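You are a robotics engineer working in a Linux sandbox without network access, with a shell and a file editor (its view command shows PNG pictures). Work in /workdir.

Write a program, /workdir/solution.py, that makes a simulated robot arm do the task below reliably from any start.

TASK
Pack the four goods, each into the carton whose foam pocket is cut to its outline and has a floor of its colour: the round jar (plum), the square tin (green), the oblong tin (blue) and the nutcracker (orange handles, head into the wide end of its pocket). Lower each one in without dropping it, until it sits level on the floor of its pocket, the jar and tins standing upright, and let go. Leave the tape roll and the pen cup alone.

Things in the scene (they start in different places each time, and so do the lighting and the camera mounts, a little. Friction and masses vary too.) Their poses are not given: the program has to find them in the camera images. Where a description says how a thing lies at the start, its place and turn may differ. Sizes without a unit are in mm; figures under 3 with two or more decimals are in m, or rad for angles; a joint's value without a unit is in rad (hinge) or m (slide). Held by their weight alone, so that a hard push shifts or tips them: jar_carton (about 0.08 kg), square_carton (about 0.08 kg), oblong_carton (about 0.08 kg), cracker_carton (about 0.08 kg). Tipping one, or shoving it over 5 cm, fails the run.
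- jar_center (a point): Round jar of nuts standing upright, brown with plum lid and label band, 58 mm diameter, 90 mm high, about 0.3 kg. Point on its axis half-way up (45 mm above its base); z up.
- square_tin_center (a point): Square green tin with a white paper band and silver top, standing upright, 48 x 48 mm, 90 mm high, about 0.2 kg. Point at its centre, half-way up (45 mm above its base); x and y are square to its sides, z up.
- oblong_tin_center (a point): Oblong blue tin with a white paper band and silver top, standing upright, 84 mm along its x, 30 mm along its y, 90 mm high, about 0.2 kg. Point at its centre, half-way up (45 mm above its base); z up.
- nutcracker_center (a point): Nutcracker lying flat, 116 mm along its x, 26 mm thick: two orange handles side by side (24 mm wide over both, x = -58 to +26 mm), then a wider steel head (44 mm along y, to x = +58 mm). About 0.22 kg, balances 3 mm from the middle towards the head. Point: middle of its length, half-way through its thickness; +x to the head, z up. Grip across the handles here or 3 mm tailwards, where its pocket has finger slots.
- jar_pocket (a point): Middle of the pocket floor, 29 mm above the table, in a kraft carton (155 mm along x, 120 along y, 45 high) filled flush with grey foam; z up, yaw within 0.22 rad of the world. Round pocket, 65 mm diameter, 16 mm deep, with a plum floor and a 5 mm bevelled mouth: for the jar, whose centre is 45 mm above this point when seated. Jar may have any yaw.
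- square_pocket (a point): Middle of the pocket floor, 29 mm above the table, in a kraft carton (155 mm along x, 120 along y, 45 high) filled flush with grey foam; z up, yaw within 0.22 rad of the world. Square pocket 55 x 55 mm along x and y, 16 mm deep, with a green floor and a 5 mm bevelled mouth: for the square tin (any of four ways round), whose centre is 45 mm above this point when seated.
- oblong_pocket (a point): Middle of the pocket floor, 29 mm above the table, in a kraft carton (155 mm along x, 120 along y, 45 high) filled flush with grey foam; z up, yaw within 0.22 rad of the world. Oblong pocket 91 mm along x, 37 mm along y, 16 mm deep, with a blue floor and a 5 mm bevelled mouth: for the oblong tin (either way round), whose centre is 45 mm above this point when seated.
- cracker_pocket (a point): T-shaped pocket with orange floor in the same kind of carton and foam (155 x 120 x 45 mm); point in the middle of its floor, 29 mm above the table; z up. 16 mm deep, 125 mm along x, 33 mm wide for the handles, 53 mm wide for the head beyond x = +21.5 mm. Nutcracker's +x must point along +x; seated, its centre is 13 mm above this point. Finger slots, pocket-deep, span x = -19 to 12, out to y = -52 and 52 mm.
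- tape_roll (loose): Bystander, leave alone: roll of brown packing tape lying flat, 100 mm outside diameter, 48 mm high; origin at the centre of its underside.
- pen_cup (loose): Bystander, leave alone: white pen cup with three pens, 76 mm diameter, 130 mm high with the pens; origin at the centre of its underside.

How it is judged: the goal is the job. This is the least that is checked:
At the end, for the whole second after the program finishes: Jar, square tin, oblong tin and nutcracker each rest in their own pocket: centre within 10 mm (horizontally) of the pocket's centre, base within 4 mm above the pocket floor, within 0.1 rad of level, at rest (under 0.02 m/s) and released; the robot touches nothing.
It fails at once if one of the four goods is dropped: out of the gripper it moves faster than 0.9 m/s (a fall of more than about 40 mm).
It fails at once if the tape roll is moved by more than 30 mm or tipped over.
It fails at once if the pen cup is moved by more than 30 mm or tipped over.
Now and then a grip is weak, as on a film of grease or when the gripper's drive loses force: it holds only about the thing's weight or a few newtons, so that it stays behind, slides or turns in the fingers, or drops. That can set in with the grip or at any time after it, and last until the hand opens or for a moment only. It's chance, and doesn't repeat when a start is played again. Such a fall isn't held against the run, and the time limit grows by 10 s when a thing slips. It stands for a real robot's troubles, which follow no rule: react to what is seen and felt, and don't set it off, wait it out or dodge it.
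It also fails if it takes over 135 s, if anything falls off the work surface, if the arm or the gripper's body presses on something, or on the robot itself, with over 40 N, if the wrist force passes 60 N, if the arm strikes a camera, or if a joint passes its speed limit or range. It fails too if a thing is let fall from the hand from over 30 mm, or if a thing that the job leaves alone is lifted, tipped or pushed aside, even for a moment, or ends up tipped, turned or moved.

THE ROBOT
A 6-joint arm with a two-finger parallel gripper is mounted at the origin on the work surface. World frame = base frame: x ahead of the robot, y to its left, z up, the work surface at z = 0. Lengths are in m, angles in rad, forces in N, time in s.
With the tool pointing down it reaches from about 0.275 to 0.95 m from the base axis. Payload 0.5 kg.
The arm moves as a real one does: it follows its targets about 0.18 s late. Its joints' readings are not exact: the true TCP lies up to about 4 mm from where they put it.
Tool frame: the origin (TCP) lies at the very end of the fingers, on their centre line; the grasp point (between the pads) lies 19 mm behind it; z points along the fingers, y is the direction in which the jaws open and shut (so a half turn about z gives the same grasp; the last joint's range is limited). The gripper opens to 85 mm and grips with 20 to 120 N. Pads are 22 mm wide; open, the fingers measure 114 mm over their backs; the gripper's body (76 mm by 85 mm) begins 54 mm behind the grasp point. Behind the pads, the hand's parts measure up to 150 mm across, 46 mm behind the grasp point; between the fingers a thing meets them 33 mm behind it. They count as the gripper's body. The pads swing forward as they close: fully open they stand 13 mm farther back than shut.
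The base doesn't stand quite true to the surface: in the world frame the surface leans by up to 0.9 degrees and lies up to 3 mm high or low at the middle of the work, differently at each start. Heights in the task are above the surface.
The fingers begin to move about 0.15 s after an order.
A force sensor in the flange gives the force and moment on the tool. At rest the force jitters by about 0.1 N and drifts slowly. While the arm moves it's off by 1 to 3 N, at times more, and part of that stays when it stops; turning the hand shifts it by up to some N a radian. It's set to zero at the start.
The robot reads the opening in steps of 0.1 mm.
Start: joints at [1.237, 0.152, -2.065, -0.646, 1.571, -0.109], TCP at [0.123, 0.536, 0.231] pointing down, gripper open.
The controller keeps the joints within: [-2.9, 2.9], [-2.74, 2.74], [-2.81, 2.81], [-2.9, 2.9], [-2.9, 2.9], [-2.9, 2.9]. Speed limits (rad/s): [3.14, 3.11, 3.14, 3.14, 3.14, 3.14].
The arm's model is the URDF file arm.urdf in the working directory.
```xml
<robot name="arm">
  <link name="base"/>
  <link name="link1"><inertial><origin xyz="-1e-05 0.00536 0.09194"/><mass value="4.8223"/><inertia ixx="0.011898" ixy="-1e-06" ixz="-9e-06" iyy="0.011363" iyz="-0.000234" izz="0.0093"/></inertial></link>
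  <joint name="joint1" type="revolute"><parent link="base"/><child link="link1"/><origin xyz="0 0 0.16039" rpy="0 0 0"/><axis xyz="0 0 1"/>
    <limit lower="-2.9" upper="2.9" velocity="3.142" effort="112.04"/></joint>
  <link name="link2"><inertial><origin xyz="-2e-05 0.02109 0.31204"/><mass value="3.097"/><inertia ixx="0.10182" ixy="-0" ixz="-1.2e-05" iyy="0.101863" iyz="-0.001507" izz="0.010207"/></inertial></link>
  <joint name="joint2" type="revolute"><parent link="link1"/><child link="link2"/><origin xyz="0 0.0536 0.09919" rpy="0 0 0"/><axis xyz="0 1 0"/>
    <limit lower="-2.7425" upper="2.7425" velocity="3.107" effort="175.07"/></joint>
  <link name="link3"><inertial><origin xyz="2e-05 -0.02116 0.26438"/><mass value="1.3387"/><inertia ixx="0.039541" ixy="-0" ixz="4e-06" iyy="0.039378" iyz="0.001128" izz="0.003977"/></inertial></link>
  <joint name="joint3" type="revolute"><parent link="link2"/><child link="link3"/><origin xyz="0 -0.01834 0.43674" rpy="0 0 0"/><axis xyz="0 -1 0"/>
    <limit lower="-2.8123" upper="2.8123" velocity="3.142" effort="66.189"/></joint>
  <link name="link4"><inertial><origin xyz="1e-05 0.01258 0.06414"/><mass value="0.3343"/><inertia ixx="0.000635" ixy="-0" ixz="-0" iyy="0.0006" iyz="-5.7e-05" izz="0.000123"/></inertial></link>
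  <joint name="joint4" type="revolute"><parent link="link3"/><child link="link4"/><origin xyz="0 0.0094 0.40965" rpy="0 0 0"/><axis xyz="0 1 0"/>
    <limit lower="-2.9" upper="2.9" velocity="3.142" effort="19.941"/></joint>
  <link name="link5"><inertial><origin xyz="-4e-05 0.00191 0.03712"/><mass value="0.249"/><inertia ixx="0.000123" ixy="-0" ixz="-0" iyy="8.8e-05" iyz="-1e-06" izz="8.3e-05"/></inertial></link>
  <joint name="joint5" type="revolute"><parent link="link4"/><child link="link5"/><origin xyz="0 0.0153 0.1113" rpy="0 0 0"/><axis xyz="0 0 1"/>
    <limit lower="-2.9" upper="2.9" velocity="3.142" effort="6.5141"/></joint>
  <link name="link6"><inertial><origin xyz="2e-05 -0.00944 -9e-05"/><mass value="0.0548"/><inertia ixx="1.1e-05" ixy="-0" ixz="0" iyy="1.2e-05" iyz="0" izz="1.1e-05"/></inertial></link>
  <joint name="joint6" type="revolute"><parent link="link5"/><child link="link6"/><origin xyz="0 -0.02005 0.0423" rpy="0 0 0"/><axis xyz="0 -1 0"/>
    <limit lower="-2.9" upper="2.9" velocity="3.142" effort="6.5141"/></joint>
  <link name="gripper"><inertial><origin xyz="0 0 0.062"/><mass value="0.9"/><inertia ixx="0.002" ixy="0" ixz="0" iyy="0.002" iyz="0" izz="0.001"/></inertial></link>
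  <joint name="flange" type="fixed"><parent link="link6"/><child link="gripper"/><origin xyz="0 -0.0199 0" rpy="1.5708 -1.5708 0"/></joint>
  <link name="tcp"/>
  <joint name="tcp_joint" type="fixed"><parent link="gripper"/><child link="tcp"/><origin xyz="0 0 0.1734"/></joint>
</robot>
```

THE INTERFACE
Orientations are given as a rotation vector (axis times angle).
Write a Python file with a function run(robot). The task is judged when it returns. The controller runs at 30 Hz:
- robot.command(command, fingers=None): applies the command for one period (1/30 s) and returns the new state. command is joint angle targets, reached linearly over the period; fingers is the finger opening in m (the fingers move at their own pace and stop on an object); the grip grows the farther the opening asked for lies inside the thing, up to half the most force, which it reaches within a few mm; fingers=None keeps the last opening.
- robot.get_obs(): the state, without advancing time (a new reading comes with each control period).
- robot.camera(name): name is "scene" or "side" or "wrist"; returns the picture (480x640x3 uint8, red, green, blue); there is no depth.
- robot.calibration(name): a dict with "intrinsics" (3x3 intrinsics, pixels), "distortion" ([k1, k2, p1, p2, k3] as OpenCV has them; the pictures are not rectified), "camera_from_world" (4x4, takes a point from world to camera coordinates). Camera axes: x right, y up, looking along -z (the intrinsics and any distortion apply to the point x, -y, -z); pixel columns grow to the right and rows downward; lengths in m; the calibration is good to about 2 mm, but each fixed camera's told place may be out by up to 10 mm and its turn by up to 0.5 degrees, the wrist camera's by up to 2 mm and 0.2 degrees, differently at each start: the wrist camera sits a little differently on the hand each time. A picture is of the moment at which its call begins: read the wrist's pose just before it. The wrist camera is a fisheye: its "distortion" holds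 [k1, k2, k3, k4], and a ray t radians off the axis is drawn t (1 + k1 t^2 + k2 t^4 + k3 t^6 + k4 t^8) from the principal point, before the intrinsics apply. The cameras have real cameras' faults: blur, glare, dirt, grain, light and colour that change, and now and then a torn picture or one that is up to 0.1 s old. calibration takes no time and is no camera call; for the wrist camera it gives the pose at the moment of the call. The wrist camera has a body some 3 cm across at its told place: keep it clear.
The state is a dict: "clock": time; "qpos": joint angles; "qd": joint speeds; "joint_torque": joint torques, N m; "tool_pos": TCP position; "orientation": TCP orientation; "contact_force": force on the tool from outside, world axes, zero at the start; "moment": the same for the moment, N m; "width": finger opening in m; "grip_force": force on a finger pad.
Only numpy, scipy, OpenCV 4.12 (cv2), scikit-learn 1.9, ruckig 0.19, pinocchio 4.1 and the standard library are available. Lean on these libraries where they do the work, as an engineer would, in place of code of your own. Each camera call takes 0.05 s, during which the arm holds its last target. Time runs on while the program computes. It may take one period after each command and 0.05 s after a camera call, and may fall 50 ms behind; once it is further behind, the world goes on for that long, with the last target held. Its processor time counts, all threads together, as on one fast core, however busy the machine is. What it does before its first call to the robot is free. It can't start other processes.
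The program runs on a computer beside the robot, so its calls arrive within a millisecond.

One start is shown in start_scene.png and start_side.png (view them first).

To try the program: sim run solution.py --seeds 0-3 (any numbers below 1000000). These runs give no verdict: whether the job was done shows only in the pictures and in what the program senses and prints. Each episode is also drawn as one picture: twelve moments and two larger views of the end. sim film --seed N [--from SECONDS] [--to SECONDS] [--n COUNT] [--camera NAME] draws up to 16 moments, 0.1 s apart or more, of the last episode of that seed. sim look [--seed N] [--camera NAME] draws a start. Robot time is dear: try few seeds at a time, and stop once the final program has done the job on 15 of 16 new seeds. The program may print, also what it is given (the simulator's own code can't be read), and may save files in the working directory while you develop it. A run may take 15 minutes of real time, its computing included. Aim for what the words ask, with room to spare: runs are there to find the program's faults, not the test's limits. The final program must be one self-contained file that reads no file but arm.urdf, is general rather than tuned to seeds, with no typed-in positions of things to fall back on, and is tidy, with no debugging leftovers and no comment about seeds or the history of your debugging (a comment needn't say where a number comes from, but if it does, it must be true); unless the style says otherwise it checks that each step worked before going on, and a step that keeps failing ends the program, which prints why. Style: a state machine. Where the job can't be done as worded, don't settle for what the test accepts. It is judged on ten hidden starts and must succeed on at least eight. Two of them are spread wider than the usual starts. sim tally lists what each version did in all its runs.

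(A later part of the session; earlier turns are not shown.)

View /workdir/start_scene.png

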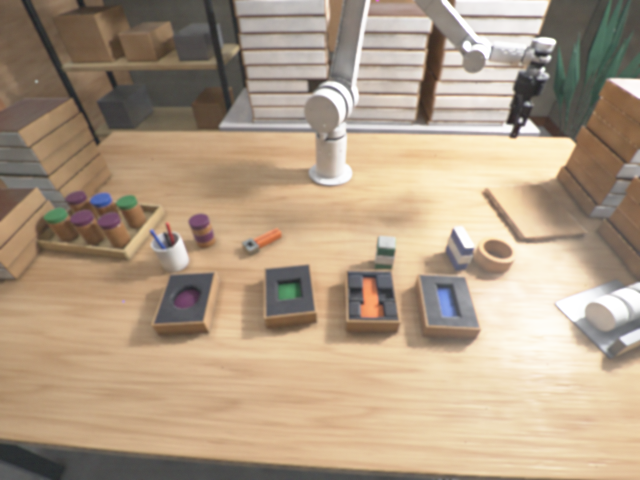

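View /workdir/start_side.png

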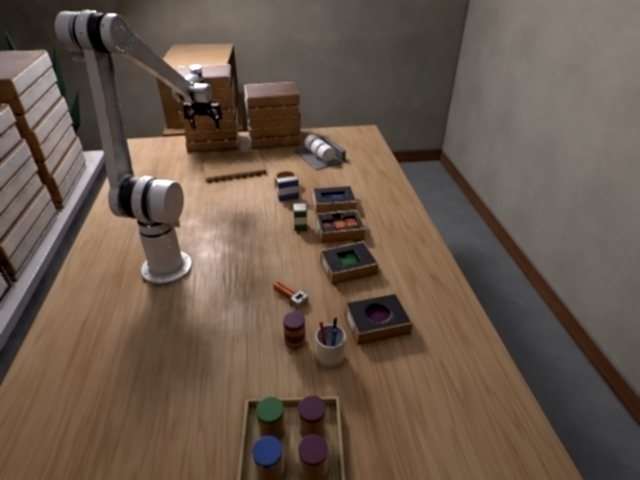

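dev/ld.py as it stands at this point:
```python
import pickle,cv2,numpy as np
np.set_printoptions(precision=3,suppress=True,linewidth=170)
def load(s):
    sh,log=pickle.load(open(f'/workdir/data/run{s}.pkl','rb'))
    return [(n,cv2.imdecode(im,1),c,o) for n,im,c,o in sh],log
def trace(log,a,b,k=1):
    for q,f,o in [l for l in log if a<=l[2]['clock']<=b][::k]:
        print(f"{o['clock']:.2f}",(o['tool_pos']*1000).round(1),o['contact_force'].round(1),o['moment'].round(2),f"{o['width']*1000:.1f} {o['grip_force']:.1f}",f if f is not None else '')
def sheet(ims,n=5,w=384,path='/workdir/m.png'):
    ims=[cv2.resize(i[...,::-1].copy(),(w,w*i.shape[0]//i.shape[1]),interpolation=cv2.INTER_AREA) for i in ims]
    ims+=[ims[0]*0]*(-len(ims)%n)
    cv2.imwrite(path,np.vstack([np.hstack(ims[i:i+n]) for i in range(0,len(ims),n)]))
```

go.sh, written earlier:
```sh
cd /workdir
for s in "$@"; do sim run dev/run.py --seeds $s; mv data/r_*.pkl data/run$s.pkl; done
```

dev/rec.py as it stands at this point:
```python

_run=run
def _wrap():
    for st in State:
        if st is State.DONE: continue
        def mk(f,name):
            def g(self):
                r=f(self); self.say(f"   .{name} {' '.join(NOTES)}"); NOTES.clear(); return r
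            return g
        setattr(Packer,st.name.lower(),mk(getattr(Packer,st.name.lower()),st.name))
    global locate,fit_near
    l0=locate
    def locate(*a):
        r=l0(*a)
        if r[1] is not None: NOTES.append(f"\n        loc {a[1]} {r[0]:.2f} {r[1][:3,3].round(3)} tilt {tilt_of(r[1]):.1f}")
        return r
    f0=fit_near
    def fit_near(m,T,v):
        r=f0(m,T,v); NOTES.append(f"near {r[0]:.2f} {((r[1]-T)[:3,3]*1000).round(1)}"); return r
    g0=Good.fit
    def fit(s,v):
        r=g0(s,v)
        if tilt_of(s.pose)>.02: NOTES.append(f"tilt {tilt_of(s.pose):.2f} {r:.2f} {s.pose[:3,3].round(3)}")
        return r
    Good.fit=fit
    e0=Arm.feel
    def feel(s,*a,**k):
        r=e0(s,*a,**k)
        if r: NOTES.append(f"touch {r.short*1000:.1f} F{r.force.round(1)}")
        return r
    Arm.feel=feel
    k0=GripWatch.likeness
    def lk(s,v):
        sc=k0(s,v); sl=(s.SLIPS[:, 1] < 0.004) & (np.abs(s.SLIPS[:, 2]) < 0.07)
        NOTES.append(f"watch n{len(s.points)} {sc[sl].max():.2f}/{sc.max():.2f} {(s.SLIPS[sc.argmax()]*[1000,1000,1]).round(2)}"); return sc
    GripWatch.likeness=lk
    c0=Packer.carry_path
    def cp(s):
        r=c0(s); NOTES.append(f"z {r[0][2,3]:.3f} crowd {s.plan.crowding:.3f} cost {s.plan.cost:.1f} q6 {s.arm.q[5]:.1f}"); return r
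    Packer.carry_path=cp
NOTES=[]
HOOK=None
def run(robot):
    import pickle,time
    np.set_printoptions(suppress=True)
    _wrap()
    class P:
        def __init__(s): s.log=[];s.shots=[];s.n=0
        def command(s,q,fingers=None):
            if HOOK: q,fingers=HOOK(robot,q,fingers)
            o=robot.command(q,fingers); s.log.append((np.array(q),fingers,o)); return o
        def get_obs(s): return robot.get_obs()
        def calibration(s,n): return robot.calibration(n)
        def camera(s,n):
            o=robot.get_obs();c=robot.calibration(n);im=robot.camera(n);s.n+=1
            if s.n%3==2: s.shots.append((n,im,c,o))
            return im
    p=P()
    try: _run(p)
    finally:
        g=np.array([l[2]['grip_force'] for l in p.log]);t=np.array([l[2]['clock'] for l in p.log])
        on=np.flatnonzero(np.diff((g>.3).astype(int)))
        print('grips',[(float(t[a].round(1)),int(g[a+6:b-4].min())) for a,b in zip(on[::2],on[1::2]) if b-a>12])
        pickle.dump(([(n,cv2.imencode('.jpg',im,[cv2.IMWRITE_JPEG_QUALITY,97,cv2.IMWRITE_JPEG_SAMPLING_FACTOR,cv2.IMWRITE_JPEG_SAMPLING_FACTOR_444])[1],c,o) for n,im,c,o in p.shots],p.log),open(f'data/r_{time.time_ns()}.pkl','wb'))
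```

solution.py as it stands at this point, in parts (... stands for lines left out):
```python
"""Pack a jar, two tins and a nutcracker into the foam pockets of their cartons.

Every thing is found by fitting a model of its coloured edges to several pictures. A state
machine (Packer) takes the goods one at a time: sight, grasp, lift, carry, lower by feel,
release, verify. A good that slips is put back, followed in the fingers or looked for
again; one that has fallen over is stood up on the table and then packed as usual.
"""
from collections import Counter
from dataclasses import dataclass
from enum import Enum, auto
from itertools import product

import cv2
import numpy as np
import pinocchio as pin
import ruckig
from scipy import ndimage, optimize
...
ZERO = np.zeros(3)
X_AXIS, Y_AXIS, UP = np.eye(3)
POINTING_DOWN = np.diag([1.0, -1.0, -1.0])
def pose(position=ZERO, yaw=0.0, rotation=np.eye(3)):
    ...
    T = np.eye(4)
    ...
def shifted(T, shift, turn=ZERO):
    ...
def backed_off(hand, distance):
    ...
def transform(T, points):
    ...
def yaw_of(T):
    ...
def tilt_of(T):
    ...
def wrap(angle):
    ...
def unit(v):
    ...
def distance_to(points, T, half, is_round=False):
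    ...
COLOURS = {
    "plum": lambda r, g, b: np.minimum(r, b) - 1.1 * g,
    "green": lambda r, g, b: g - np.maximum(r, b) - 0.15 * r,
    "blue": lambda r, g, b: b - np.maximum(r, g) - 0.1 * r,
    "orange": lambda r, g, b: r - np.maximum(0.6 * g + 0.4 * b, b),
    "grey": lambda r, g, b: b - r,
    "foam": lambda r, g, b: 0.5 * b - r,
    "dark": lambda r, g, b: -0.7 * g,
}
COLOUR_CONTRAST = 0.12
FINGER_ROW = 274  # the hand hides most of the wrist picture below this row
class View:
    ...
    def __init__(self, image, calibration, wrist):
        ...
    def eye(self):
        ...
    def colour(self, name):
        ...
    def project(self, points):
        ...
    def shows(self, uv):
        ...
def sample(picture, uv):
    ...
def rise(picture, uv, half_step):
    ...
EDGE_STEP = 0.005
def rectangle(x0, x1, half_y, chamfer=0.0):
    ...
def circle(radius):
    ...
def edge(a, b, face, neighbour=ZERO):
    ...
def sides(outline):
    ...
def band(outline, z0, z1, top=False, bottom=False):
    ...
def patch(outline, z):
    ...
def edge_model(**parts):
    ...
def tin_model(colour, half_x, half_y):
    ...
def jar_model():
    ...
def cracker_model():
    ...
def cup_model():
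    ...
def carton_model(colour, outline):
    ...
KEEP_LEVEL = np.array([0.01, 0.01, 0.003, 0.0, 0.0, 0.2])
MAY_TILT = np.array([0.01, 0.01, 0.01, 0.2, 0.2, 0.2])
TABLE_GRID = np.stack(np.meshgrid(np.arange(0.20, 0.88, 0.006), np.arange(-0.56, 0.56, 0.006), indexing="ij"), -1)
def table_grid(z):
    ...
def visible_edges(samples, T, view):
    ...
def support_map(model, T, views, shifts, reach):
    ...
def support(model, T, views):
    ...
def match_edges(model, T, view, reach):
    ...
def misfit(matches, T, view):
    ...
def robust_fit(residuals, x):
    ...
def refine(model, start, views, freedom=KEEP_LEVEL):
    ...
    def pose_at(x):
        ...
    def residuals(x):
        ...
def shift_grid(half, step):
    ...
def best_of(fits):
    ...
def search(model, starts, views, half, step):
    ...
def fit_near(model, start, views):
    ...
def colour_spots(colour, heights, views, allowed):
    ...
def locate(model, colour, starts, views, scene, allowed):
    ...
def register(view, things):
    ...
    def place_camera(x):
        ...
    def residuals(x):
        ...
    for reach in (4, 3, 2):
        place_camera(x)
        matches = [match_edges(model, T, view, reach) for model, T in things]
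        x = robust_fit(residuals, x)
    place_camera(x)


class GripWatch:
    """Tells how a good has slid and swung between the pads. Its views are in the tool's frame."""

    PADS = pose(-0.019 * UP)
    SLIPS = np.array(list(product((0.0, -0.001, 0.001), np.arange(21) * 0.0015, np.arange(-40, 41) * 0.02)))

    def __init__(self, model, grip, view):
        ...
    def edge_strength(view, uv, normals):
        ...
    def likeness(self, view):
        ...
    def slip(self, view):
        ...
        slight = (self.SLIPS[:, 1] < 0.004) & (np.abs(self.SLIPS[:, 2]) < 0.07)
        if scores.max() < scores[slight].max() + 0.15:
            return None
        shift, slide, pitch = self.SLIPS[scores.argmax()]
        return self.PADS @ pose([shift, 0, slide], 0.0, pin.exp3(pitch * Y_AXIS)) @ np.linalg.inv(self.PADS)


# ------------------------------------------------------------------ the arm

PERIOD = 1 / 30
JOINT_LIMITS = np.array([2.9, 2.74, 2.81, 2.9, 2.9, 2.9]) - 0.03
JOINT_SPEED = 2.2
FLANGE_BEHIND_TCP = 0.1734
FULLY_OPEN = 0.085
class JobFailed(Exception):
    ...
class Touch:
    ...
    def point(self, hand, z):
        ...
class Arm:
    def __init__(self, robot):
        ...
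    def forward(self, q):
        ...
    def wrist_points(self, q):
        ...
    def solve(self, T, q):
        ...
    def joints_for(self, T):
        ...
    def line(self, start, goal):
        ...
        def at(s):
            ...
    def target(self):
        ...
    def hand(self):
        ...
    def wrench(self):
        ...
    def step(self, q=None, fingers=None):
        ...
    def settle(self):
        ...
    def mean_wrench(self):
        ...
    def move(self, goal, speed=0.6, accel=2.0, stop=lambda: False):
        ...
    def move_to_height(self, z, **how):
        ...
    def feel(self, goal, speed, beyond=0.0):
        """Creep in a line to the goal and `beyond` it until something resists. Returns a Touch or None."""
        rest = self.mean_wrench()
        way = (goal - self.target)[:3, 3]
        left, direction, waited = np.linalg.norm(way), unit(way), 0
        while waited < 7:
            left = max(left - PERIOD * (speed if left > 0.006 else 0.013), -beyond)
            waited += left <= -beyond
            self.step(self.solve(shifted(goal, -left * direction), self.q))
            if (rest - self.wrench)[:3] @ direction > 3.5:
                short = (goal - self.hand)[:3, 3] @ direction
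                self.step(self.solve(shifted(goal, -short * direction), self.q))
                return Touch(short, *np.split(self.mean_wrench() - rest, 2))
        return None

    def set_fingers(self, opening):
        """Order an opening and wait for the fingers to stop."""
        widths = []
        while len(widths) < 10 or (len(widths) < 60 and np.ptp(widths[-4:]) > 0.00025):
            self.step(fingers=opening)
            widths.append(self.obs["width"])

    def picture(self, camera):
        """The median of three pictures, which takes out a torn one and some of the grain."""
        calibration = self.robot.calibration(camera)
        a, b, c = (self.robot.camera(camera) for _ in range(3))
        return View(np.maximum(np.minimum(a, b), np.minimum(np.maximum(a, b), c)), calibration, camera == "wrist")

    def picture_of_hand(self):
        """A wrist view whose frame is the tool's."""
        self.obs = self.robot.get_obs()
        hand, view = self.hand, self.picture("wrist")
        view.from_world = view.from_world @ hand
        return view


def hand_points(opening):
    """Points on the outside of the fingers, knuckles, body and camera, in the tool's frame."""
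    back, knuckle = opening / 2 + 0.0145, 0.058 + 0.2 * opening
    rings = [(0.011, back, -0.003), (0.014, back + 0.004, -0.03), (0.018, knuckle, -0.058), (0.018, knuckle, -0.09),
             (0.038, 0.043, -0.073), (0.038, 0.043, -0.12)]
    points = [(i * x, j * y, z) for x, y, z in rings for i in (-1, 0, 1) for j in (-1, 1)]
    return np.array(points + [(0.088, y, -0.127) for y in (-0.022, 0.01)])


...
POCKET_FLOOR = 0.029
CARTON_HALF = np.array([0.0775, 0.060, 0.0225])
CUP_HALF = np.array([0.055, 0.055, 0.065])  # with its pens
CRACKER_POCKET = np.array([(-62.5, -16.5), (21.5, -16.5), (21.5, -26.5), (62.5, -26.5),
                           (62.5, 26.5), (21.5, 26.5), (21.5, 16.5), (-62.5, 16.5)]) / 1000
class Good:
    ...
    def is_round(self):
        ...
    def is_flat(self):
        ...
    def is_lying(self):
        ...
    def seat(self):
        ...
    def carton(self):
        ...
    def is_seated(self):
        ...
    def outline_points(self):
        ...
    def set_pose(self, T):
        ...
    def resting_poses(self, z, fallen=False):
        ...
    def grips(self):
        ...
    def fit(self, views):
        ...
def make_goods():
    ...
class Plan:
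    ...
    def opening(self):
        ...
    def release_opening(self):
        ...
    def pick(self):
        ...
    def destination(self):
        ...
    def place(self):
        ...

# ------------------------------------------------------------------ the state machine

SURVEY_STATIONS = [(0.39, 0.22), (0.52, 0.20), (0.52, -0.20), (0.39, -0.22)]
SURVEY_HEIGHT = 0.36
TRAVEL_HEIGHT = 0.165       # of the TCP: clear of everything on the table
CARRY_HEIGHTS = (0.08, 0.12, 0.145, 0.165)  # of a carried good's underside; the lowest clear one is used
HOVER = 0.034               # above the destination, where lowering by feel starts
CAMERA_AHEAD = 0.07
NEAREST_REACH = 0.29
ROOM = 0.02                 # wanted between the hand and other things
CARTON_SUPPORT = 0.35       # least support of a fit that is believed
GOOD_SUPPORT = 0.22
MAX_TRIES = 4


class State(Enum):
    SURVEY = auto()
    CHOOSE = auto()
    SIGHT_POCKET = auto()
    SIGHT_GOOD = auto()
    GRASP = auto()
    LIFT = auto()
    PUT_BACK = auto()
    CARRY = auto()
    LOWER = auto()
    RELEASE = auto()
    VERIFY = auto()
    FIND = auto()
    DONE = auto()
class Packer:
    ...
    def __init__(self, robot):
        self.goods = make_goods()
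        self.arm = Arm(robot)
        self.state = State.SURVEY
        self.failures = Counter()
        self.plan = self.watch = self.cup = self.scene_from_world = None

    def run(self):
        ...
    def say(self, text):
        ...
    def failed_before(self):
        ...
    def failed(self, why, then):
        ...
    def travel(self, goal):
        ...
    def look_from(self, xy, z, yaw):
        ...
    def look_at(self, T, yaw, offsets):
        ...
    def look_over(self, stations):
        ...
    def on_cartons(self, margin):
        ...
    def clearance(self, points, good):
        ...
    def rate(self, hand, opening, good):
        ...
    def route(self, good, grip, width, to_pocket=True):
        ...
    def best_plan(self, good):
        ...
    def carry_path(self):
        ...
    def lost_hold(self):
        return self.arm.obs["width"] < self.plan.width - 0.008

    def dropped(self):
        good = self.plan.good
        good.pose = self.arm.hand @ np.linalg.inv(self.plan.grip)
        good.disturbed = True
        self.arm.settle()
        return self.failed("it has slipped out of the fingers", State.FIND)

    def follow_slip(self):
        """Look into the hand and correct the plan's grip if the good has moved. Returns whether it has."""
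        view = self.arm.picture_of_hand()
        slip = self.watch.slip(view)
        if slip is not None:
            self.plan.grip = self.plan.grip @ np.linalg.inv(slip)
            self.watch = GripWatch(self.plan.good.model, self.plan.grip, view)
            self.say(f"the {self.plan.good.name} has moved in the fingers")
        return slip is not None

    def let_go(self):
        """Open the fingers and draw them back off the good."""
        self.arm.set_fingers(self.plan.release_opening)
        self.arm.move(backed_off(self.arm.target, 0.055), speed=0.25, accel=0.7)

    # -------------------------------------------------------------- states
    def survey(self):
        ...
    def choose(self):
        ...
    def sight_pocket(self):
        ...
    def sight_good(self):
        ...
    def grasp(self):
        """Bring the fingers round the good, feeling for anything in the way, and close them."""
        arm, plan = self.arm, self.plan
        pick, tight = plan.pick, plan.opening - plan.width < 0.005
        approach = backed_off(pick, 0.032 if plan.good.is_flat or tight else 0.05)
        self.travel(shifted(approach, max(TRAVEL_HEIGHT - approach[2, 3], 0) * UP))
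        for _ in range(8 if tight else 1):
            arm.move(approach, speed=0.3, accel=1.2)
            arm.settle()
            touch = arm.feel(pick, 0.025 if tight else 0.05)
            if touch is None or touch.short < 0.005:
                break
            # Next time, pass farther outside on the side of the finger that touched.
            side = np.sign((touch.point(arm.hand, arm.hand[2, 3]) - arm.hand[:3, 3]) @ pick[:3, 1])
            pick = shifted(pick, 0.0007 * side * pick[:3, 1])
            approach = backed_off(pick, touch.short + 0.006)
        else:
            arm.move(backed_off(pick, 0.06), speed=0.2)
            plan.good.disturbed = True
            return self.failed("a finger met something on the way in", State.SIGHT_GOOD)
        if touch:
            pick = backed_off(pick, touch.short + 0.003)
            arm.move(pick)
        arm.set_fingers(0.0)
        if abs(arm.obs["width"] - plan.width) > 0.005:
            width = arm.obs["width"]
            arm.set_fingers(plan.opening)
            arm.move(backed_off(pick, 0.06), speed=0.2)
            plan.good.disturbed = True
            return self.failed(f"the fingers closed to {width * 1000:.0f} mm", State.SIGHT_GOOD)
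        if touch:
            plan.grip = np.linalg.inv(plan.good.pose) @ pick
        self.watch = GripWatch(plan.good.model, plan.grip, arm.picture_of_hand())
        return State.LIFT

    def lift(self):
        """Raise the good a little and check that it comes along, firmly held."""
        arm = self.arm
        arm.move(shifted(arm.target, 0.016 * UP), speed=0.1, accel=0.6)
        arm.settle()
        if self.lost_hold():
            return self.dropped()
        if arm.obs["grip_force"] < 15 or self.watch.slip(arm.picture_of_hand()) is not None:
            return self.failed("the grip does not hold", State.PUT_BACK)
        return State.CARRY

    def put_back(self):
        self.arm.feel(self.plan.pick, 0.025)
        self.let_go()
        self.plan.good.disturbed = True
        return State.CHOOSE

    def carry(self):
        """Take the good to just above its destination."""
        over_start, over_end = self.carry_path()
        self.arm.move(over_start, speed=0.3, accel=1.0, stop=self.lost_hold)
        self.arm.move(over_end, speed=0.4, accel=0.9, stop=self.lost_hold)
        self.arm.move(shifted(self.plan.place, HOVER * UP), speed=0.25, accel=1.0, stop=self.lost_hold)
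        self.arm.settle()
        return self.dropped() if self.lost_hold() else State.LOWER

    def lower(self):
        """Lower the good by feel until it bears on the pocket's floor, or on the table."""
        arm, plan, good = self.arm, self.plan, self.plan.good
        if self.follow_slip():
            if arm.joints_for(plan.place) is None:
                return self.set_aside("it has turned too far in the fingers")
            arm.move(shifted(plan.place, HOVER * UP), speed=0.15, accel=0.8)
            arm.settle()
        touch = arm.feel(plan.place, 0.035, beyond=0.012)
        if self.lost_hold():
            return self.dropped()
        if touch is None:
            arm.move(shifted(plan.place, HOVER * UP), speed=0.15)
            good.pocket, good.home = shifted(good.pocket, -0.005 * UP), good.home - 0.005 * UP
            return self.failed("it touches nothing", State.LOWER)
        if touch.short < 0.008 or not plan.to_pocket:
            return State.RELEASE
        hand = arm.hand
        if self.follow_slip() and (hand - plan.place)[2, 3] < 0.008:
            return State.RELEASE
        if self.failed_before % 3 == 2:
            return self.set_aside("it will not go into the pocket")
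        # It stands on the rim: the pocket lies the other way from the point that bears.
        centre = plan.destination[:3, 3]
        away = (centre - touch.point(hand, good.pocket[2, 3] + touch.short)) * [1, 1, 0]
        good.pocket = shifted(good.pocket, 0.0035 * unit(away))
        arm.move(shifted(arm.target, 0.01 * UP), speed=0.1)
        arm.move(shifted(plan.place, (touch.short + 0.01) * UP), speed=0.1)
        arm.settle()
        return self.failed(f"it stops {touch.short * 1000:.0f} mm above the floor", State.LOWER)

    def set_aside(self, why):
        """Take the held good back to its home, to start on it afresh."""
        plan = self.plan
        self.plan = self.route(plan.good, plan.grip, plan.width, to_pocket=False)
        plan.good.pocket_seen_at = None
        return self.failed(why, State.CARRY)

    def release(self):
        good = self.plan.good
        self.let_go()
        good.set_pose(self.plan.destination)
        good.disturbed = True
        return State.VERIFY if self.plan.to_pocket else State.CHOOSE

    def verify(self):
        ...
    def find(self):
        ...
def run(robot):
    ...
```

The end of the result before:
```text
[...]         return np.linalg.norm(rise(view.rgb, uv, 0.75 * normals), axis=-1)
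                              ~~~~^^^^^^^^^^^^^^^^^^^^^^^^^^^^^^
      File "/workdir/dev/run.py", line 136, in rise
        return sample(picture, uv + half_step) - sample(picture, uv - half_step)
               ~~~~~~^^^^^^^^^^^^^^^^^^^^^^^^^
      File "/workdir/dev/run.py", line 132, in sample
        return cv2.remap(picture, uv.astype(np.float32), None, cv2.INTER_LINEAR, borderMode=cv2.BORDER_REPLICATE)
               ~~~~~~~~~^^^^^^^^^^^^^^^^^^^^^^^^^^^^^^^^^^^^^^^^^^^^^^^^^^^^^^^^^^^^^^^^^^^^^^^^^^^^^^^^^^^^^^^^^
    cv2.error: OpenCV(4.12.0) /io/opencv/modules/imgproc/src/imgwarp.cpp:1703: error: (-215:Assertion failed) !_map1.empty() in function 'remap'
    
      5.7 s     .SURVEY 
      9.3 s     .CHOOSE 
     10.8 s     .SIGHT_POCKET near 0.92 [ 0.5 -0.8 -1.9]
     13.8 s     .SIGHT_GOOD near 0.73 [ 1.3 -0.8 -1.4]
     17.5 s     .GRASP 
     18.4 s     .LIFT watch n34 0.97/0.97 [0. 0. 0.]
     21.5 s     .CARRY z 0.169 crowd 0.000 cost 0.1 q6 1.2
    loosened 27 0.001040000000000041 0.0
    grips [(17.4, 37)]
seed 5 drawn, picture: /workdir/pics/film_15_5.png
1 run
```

```bash
cd /workdir/dev; wc -l ../solution.py; python - <<'E'
from ld import *
sh,log=load(5); trace(log,21.8,23)
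ims=[cv2.resize(x[1][130:370,200:440],(480,480),interpolation=cv2.INTER_CUBIC) for x in sh[-3:]]
sheet(ims,3,480)
E
```

View /workdir/m.png

```text
1168 ../solution.py
21.82 [615.1  21.8 110.8] [ 5.9 -2.8 -2.2] [-0.15 -0.37 -0.18] 47.3 62.0 0.046536000000000015
21.85 [615.   21.8 110.7] [ 6.  -2.6 -2.2] [-0.15 -0.35 -0.18] 47.3 62.0 0.04665600000000002
21.88 [615.   21.8 110.6] [ 5.9 -2.6 -2.2] [-0.17 -0.36 -0.18] 47.3 62.0 0.04677600000000002
21.92 [615.   21.8 110.5] [ 5.9 -2.7 -2.2] [-0.15 -0.36 -0.17] 47.3 62.0 0.04689600000000002
21.95 [614.9  21.8 110.5] [ 5.9 -2.9 -2.3] [-0.16 -0.36 -0.17] 47.3 62.0 0.04701600000000002
21.98 [614.9  21.8 110.5] [ 6.1 -2.9 -2.4] [-0.16 -0.37 -0.18] 47.3 62.0 0.047136000000000025
22.02 [614.9  21.8 110.4] [ 6.1 -2.7 -2.2] [-0.15 -0.36 -0.19] 47.3 62.0 0.04725600000000003
22.05 [614.9  21.8 110.4] [ 6.2 -2.7 -2.1] [-0.15 -0.37 -0.17] 47.3 62.0 0.04737600000000003
22.08 [614.9  21.8 110.4] [ 6.1 -2.7 -2.5] [-0.16 -0.36 -0.18] 47.3 62.0 0.04749600000000003
22.12 [614.9  21.8 110.4] [ 5.9 -2.8 -2.1] [-0.15 -0.36 -0.17] 47.3 59.8 0.04761600000000003
22.15 [614.9  21.8 110.4] [ 5.9 -2.5 -1.8] [-0.17 -0.35 -0.17] 47.5 53.3 0.047736000000000035
22.18 [614.9  21.8 110.3] [ 6.  -2.7 -2.2] [-0.16 -0.36 -0.18] 47.5 45.2 0.04785600000000004
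22.22 [614.9  21.8 110.3] [ 5.9 -2.7 -2.3] [-0.15 -0.36 -0.17] 47.6 37.1 0.04797600000000004
22.25 [614.8  21.8 110.3] [ 6.  -2.7 -2.2] [-0.15 -0.37 -0.17] 47.7 28.9 0.04809600000000004
22.28 [614.8  21.8 110.3] [ 6.  -2.5 -2.3] [-0.15 -0.37 -0.19] 47.8 20.8 0.048216000000000044
22.32 [614.8  21.8 110.3] [ 5.7 -2.5 -2.2] [-0.15 -0.36 -0.19] 47.8 13.6 0.04825600000000004
22.35 [614.8  21.8 110.3] [ 6.1 -2.6 -2.3] [-0.15 -0.36 -0.18] 47.9 8.1 0.04829600000000004
22.38 [614.8  21.8 110.3] [ 6.  -2.6 -2.4] [-0.14 -0.36 -0.17] 48.1 3.9 0.04833600000000004
22.42 [614.9  21.8 110.3] [ 5.7 -2.5 -0.2] [-0.13 -0.33 -0.18] 48.2 0.0 0.04837600000000004
22.45 [615.1  21.8 110.5] [ 5.8 -2.6 -0. ] [-0.17 -0.36 -0.17] 48.2 0.1 0.0
22.48 [615.1  21.8 110.5] [ 5.9 -2.8  0.5] [-0.18 -0.37 -0.17] 48.3 0.0 0.0
22.52 [615.2  22.1 110.5] [ 5.8 -1.8  0.1] [ 0.01 -0.35 -0.16] 48.3 0.3 0.0
22.55 [615.2  22.1 110.6] [ 6.1 -2.5 -0.1] [-0.08 -0.42 -0.17] 48.3 0.3 0.0
22.58 [615.2  22.2 110.5] [ 5.7 -0.7  0.9] [ 0.23 -0.39 -0.17] 47.0 0.9 0.0
22.62 [615.8  22.3 111.1] [ 3.8 -0.4 13.3] [ 0.04  0.06 -0.22] 42.9 40.8 0.0
22.65 [616.2  22.2 111.4] [ 1.9 -2.7 13.8] [-0.46  0.45 -0.25] 41.4 59.9 0.0
22.68 [616.2  21.8 111.4] [-0.6 -9.7 17.1] [-1.91  0.71 -0.24] 40.5 14.4 0.0
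22.72 [616.8  22.1 111.9] [ 5.8 -2.6 10.9] [ 0.09 -0.28 -0.2 ] 38.9 101.8 0.0
22.75 [616.9  22.1 111.9] [ 5.8 -2.8 11.1] [-0.   -0.31 -0.22] 38.9 102.1 0.0
22.78 [616.9  22.1 111.9] [ 5.8 -2.9 11.2] [ 0.02 -0.32 -0.22] 38.9 102.1 0.0
22.82 [616.9  22.1 111.9] [ 5.7 -2.9 11.1] [ 0.04 -0.31 -0.22] 38.9 102.1 0.0
```

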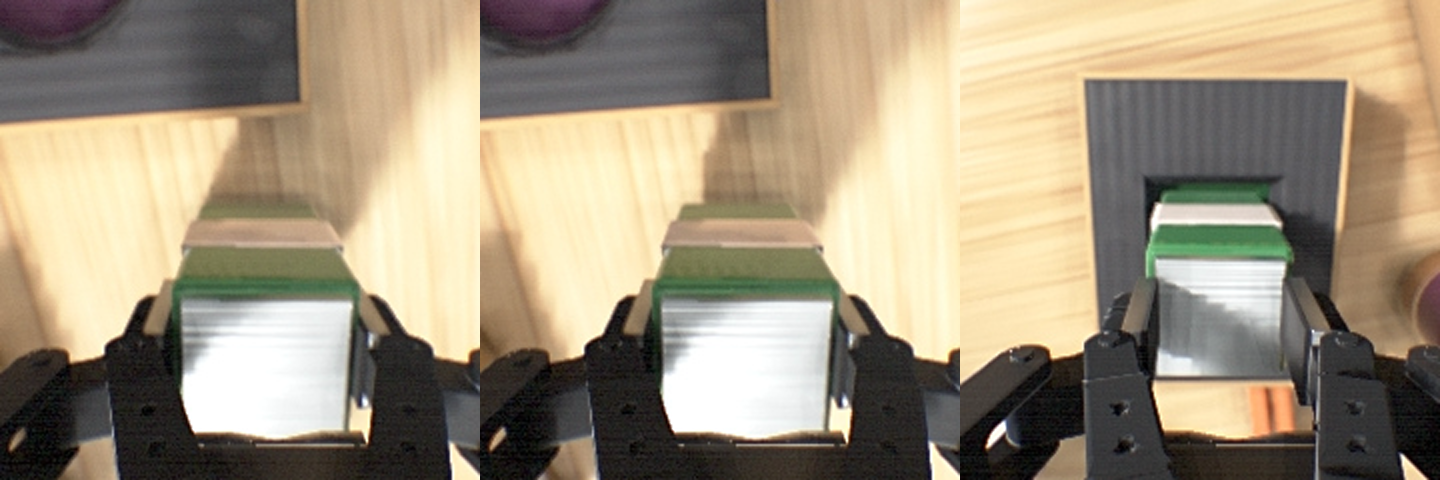

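```bash
cd /workdir; python - <<'E'
s=open('solution.py').read()
def cut(a,b,new):
    global s
    i=s.index(a);j=s.index(b,i); s=s[:i]+new+s[j:]
def rep(a,b):
    global s
    assert s.count(a)==1,a; s=s.replace(a,b)
cut("class GripWatch","# ------------------------------------------------------------------ the arm",'''def edges_kept(model, T, before, after):
    """The share of a held good's edges in one wrist view that a later one shows at the same pixels."""
    def strength(view, pixels):
        return np.linalg.norm(rise(view.rgb, pixels, 0.75 * normals[:, None]), axis=-1)

    edges = [visible_edges(samples, T, before) for _, samples in model]
    _, uv, normals, _ = (np.concatenate(column) for column in zip(*edges))
    if not len(uv):
        return 1.0
    offsets = np.arange(-4, 4.1, 0.25)
    line = uv[:, None] + offsets[:, None] * normals[:, None]
    then, now = strength(before, line), strength(after, line)
    clear = (then.max(axis=1) > 25) & (np.abs(offsets[then.argmax(axis=1)]) < 4) & (uv[:, 1] < FINGER_ROW - 10)
    kept = np.abs(offsets[then.argmax(axis=1)] - offsets[now.argmax(axis=1)]) < 1.3
    return kept[clear].mean() if clear.sum() >= 10 else 1.0


''')
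cut("    def picture_of_hand","def hand_points","\n")
s=s.replace('camera == "wrist")\n\n\ndef','camera == "wrist")\n\n\ndef')
rep("(speed if left > 0.006 else 0.013)","np.clip(2.0 * left, 0.013, speed)")
rep('''    def picture(self, camera):''','''    def ease_grip(self):
        """Loosen the fingers until they only just hold."""
        opening = self.obs["width"]
        for _ in range(45):
            if self.obs["grip_force"] < 18:
                break
            opening += 0.00004
            self.step(fingers=opening)

    def picture(self, camera):''')
rep("HOVER = 0.034               # above","HOVER = 0.051               # above")
rep("MAX_TRIES = 4","SEATED_WITHIN = 0.007       # a touch this near the expected height is the floor\nFIRM_GRIP = 15.0\nMAX_TRIES = 4")
rep("self.plan = self.watch = self.cup = self.scene_from_world = None","self.plan = self.cup = self.scene_from_world = None\n        self.gripped_width = 0.0")
rep('self.arm.obs["width"] < self.plan.width - 0.008','self.arm.obs["width"] < self.gripped_width - 0.003')
cut("    def follow_slip","    def let_go",'''    def bed_down(self, goal):
        """Let a good that has slid or swung in the fingers go back as the hand sinks, until it lies level."""
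        self.say(f"easing the {self.plan.good.name} down")
        self.arm.ease_grip()
        rest = self.arm.mean_wrench()
        self.arm.move(goal, speed=0.02, stop=lambda: np.linalg.norm((self.arm.wrench - rest)[:3]) > 20)
        self.arm.settle()

''')
rep("        self.watch = GripWatch(plan.good.model, plan.grip, arm.picture_of_hand())\n",'        self.gripped_width = arm.obs["width"]\n')
cut("    def lift(self)","    def release(self)",'''    def lift(self):
        """Raise the good a little, check that it comes along, and go on up to carrying height."""
        arm, good = self.arm, self.plan.good
        held, before = arm.hand @ np.linalg.inv(self.plan.grip), arm.picture("wrist")
        arm.move(shifted(arm.target, 0.016 * UP), speed=0.1, accel=0.6)
        arm.settle()
        if not self.lost_hold() and edges_kept(good.model, held, before, arm.picture("wrist")) < 0.45:
            return self.failed("it does not come along", State.PUT_BACK)
        arm.move(self.carry_path()[0], speed=0.3, accel=1.0,
                 stop=lambda: self.lost_hold() or arm.obs["grip_force"] < FIRM_GRIP)
        if self.lost_hold():
            return self.dropped()
        if arm.obs["grip_force"] < FIRM_GRIP:
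            return self.failed("the grip has gone weak", State.PUT_BACK)
        return State.CARRY

    def put_back(self):
        """Set the good down where it was picked up, to grip it anew."""
        self.arm.settle()
        touch = self.arm.feel(self.plan.pick, 0.05)
        if self.lost_hold():
            return self.dropped()
        if touch and touch.short > SEATED_WITHIN:
            self.bed_down(self.plan.pick)
        self.let_go()
        self.plan.good.disturbed = True
        return State.CHOOSE

    def carry(self):
        """Take the good to just above its destination."""
        for goal in (*self.carry_path(), shifted(self.plan.place, HOVER * UP)):
            self.arm.move(goal, speed=0.4, accel=0.9, stop=self.lost_hold)
        self.arm.settle()
        return self.dropped() if self.lost_hold() else State.LOWER

    def lower(self):
        """Lower the good by feel until it bears on the pocket's floor, or on the table."""
        arm, plan, good = self.arm, self.plan, self.plan.good
        for nudges_left in (2, 1, 0):
            touch = arm.feel(plan.place, 0.05, beyond=0.012)
            if self.lost_hold():
                return self.dropped()
            if touch is None:
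                arm.move(shifted(plan.place, 0.01 * UP), speed=0.1)
                good.pocket, good.home = shifted(good.pocket, -0.005 * UP), good.home - 0.005 * UP
                return self.failed("it touches nothing", State.LOWER)
            if touch.short < SEATED_WITHIN:
                return State.RELEASE
            if good.is_flat or not plan.to_pocket or not nudges_left:
                break
            # It may stand on the rim; then the pocket lies the other way from the point that bears.
            self.say(f"the {good.name} stops {touch.short * 1000:.0f} mm above the floor")
            away = (plan.destination[:3, 3] - touch.point(arm.hand, good.pocket[2, 3] + 0.01)) * [1, 1, 0]
            good.pocket = shifted(good.pocket, 0.0035 * unit(away))
            arm.move(shifted(arm.target, 0.008 * UP), speed=0.1)
            arm.move(shifted(plan.place, (touch.short + 0.008) * UP), speed=0.1)
            arm.settle()
        self.bed_down(plan.place)
        return State.RELEASE

''')
rep("""A good that slips is put back, followed in the fingers or looked for
again;""","""A good that slips is put back, eased into its pocket or looked for
again;""")
open('solution.py','w').write(s)
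r=open('dev/rec.py').read()
i=r.index("    k0=GripWatch");j=r.index("    c0=Packer")
r=r[:i]+'''    k0=edges_kept
    def edges_kept(*a):
        x=k0(*a); NOTES.append(f"kept {x:.2f}"); return x
'''+r[j:]
r=r.replace("global locate,fit_near","global locate,fit_near,edges_kept")
r=r.replace('''f"\\n        loc {a[1]} {r[0]:.2f} {r[1][:3,3].round(3)} tilt {tilt_of(r[1]):.1f}"''','''f"{a[1]} {r[0]:.2f} {(r[1][:3,3]*1000).round().astype(int)}"+(" LYING" if tilt_of(r[1])>.5 else "")''')
r=r.replace('''self.say(f"   .{name} {' '.join(NOTES)}"); NOTES''','''NOTES and self.say(f"   .{name} {' '.join(NOTES)}"); NOTES''')
open('dev/rec.py','w').write(r)
E
cat > dev/slipper.py <<'E'

# test aid: grip off-centre/high so that the good hangs low or pitched without the plan knowing
_grasp=Packer.grasp
_done=set()
def grasp(self):
    g=self.plan.good
    if g in _done: return _grasp(self)
    _done.add(g)
    G=self.plan.grip
    slide,pitch={'square tin':(.014,.0),'jar':(.006,.12),'oblong tin':(.010,-.12),'nutcracker':(.005,-.3 if G[0,0]>0 else .3)}[g.name]
    P=pose(-0.019*UP)
    self.plan.grip=backed_off(G,slide)@P@pose(ZERO,0,pin.exp3(pitch*Y_AXIS))@np.linalg.inv(P)
    r=_grasp(self)
    self.true_grip=G
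    return r
Packer.grasp=grasp
_carry=Packer.carry
def carry(self):
    if self.true_grip is not None:
        self.arm.move(shifted(self.arm.target,0.03*UP),speed=.2)
        self.plan.grip=self.true_grip; self.true_grip=None
    return _carry(self)
Packer.carry=carry
E
cat solution.py dev/slipper.py dev/rec.py > dev/run.py; bash dev/go.sh 5
```

```text
seed 5: ran (120.22 s, 3.18 s of it while the program computed)
  peaks (forces smoothed over 0.04 s; joint_speed as a share of its limit): {'wrist_N': 28.8, 'joint_speed': 0.68}
  printed:
      5.7 s     .SURVEY green 0.93 [614  23  29] plum 0.89 [ 535 -378   25] blue 0.85 [567 306  35] orange 0.89 [ 685 -162   26] green 0.71 [ 489 -255   41] plum 0.78 [ 541 -105   43] blue 0.67 [519 180  49] orange 0.73 [464  14  14] grey 0.86 [ 628 -543   38]
     10.2 s     .SIGHT_POCKET near 0.93 [ 0.5 -0.8 -1.6]
     13.1 s     .SIGHT_GOOD near 0.73 [ 1.3 -0.8 -1.3]
     19.0 s     .LIFT kept 0.94 z 0.183 crowd 0.000 cost 0.1 q6 1.2
     21.6 s     .CARRY z 0.213 crowd 0.000 cost 0.1 q6 1.2
     22.9 s  the square tin stops 15 mm above the floor
     24.6 s  the square tin stops 15 mm above the floor
     26.0 s  easing the square tin down
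     28.1 s     .LOWER touch 14.7 F[-4.3 -0.2 14.7] touch 14.5 F[-5.7 -0.2 20.6] touch 14.6 F[-4.7 -0.1 17.3]
     30.6 s  the square tin is packed
     30.6 s     .VERIFY near 0.80 [ 1.4  2.3 -0.8] near 0.48 [ 0.5 -1.8 -0.4]
     32.5 s     .SIGHT_POCKET near 0.89 [ 2.4 -2.1 -1.9]
     35.4 s     .SIGHT_GOOD near 0.71 [ 1.3 -1.  -0.7]
     41.1 s     .LIFT kept 1.00 z 0.135 crowd 0.000 cost 0.1 q6 0.8
     43.3 s     .CARRY z 0.165 crowd 0.000 cost 0.1 q6 0.8
     44.4 s  the jar stops 19 mm above the floor
     46.3 s  the jar stops 9 mm above the floor
     47.9 s  easing the jar down
     49.5 s     .LOWER touch 19.1 F[ 1.5 -2.  10. ] touch 8.5 F[-1.   0.6  7.6] touch 8.5 F[-1.9  1.5 10.9]
     52.2 s  the jar is packed
     52.2 s     .VERIFY near 0.82 [-4.5  7.3 -0.4] near 0.69 [-7.   5.1 -0.9]
     54.2 s     .SIGHT_POCKET near 0.92 [-1.3  0.9 -4.1]
     57.6 s     .SIGHT_GOOD near 0.90 [-1.4  2.7 -3.7]
     63.3 s     .LIFT kept 0.90 z 0.139 crowd 0.000 cost 0.2 q6 -1.4
     66.1 s     .CARRY z 0.169 crowd 0.000 cost 0.2 q6 -1.4
     67.2 s  the oblong tin stops 20 mm above the floor
     68.7 s  the oblong tin stops 15 mm above the floor
     70.1 s  easing the oblong tin down
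     71.7 s     .LOWER touch 20.3 F[-4.8 -2.2 13.9] touch 15.3 F[-5.1 -2.9 18.4] touch 19.8 F[-4.8 -0.6 15. ]
     74.3 s  VERIFY oblong tin: it is not seen to sit in its pocket
     74.3 s     .VERIFY near 0.72 [ 8.2  1.1 -0.2] near 0.54 [ 4.4  3.2 19.3] tilt 0.19 0.67 [0.571 0.306 0.082]
     75.5 s     .SIGHT_POCKET near 0.77 [ 0.3  0.4 -0.1]
     78.0 s     .SIGHT_GOOD near 0.65 [-5.3  0.8  0.8]
     83.6 s     .LIFT kept 1.00 z 0.129 crowd 0.000 cost 0.2 q6 0.5
     84.4 s     .CARRY z 0.129 crowd 0.000 cost 0.2 q6 0.5
     85.9 s  the oblong tin stops 9 mm above the floor
     87.5 s  the oblong tin stops 8 mm above the floor
     89.2 s  easing the oblong tin down
     90.6 s     .LOWER touch 8.6 F[-2.5 -0.6  7.4] touch 7.6 F[-3.2 -1.4  8.6] touch 7.0 F[-3.5 -0.6  9.5]
     93.2 s  VERIFY oblong tin: it is not seen to sit in its pocket
     93.2 s     .VERIFY near 0.82 [ 8.1 -1.1  0.1] near 0.59 [ 5.1  3.6 21. ] tilt 0.19 0.76 [0.573 0.308 0.082]
     94.3 s     .SIGHT_POCKET near 0.53 [0.3 0.5 0.1]
     96.7 s  the oblong tin is packed
     96.7 s     .SIGHT_GOOD near 0.68 [-5.3  0.8  0.5]
     98.9 s     .SIGHT_POCKET near 0.94 [ 0.3  1.5 -1. ]
    102.6 s     .SIGHT_GOOD near 0.85 [ 0.2 -1.  -2.2]
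    108.7 s     .LIFT kept 0.61 z 0.156 crowd 0.000 cost 0.7 q6 -0.0
    112.4 s     .CARRY z 0.186 crowd 0.000 cost 0.7 q6 -0.0
    113.5 s  easing the nutcracker down
    115.9 s     .LOWER touch 20.6 F[-1.8  3.3 15.5]
    118.6 s  the nutcracker is packed
    118.6 s     .VERIFY near 0.90 [ 0.9 -0.3  1. ] near 0.68 [4.1 0.3 2.1]
    118.6 s  all four goods are packed
    grips [(17.0, 9), (39.3, 11), (61.5, 8), (81.8, 3), (106.6, 10)]
seed 5 drawn, picture: /workdir/pics/film_16_5.png
1 run
```

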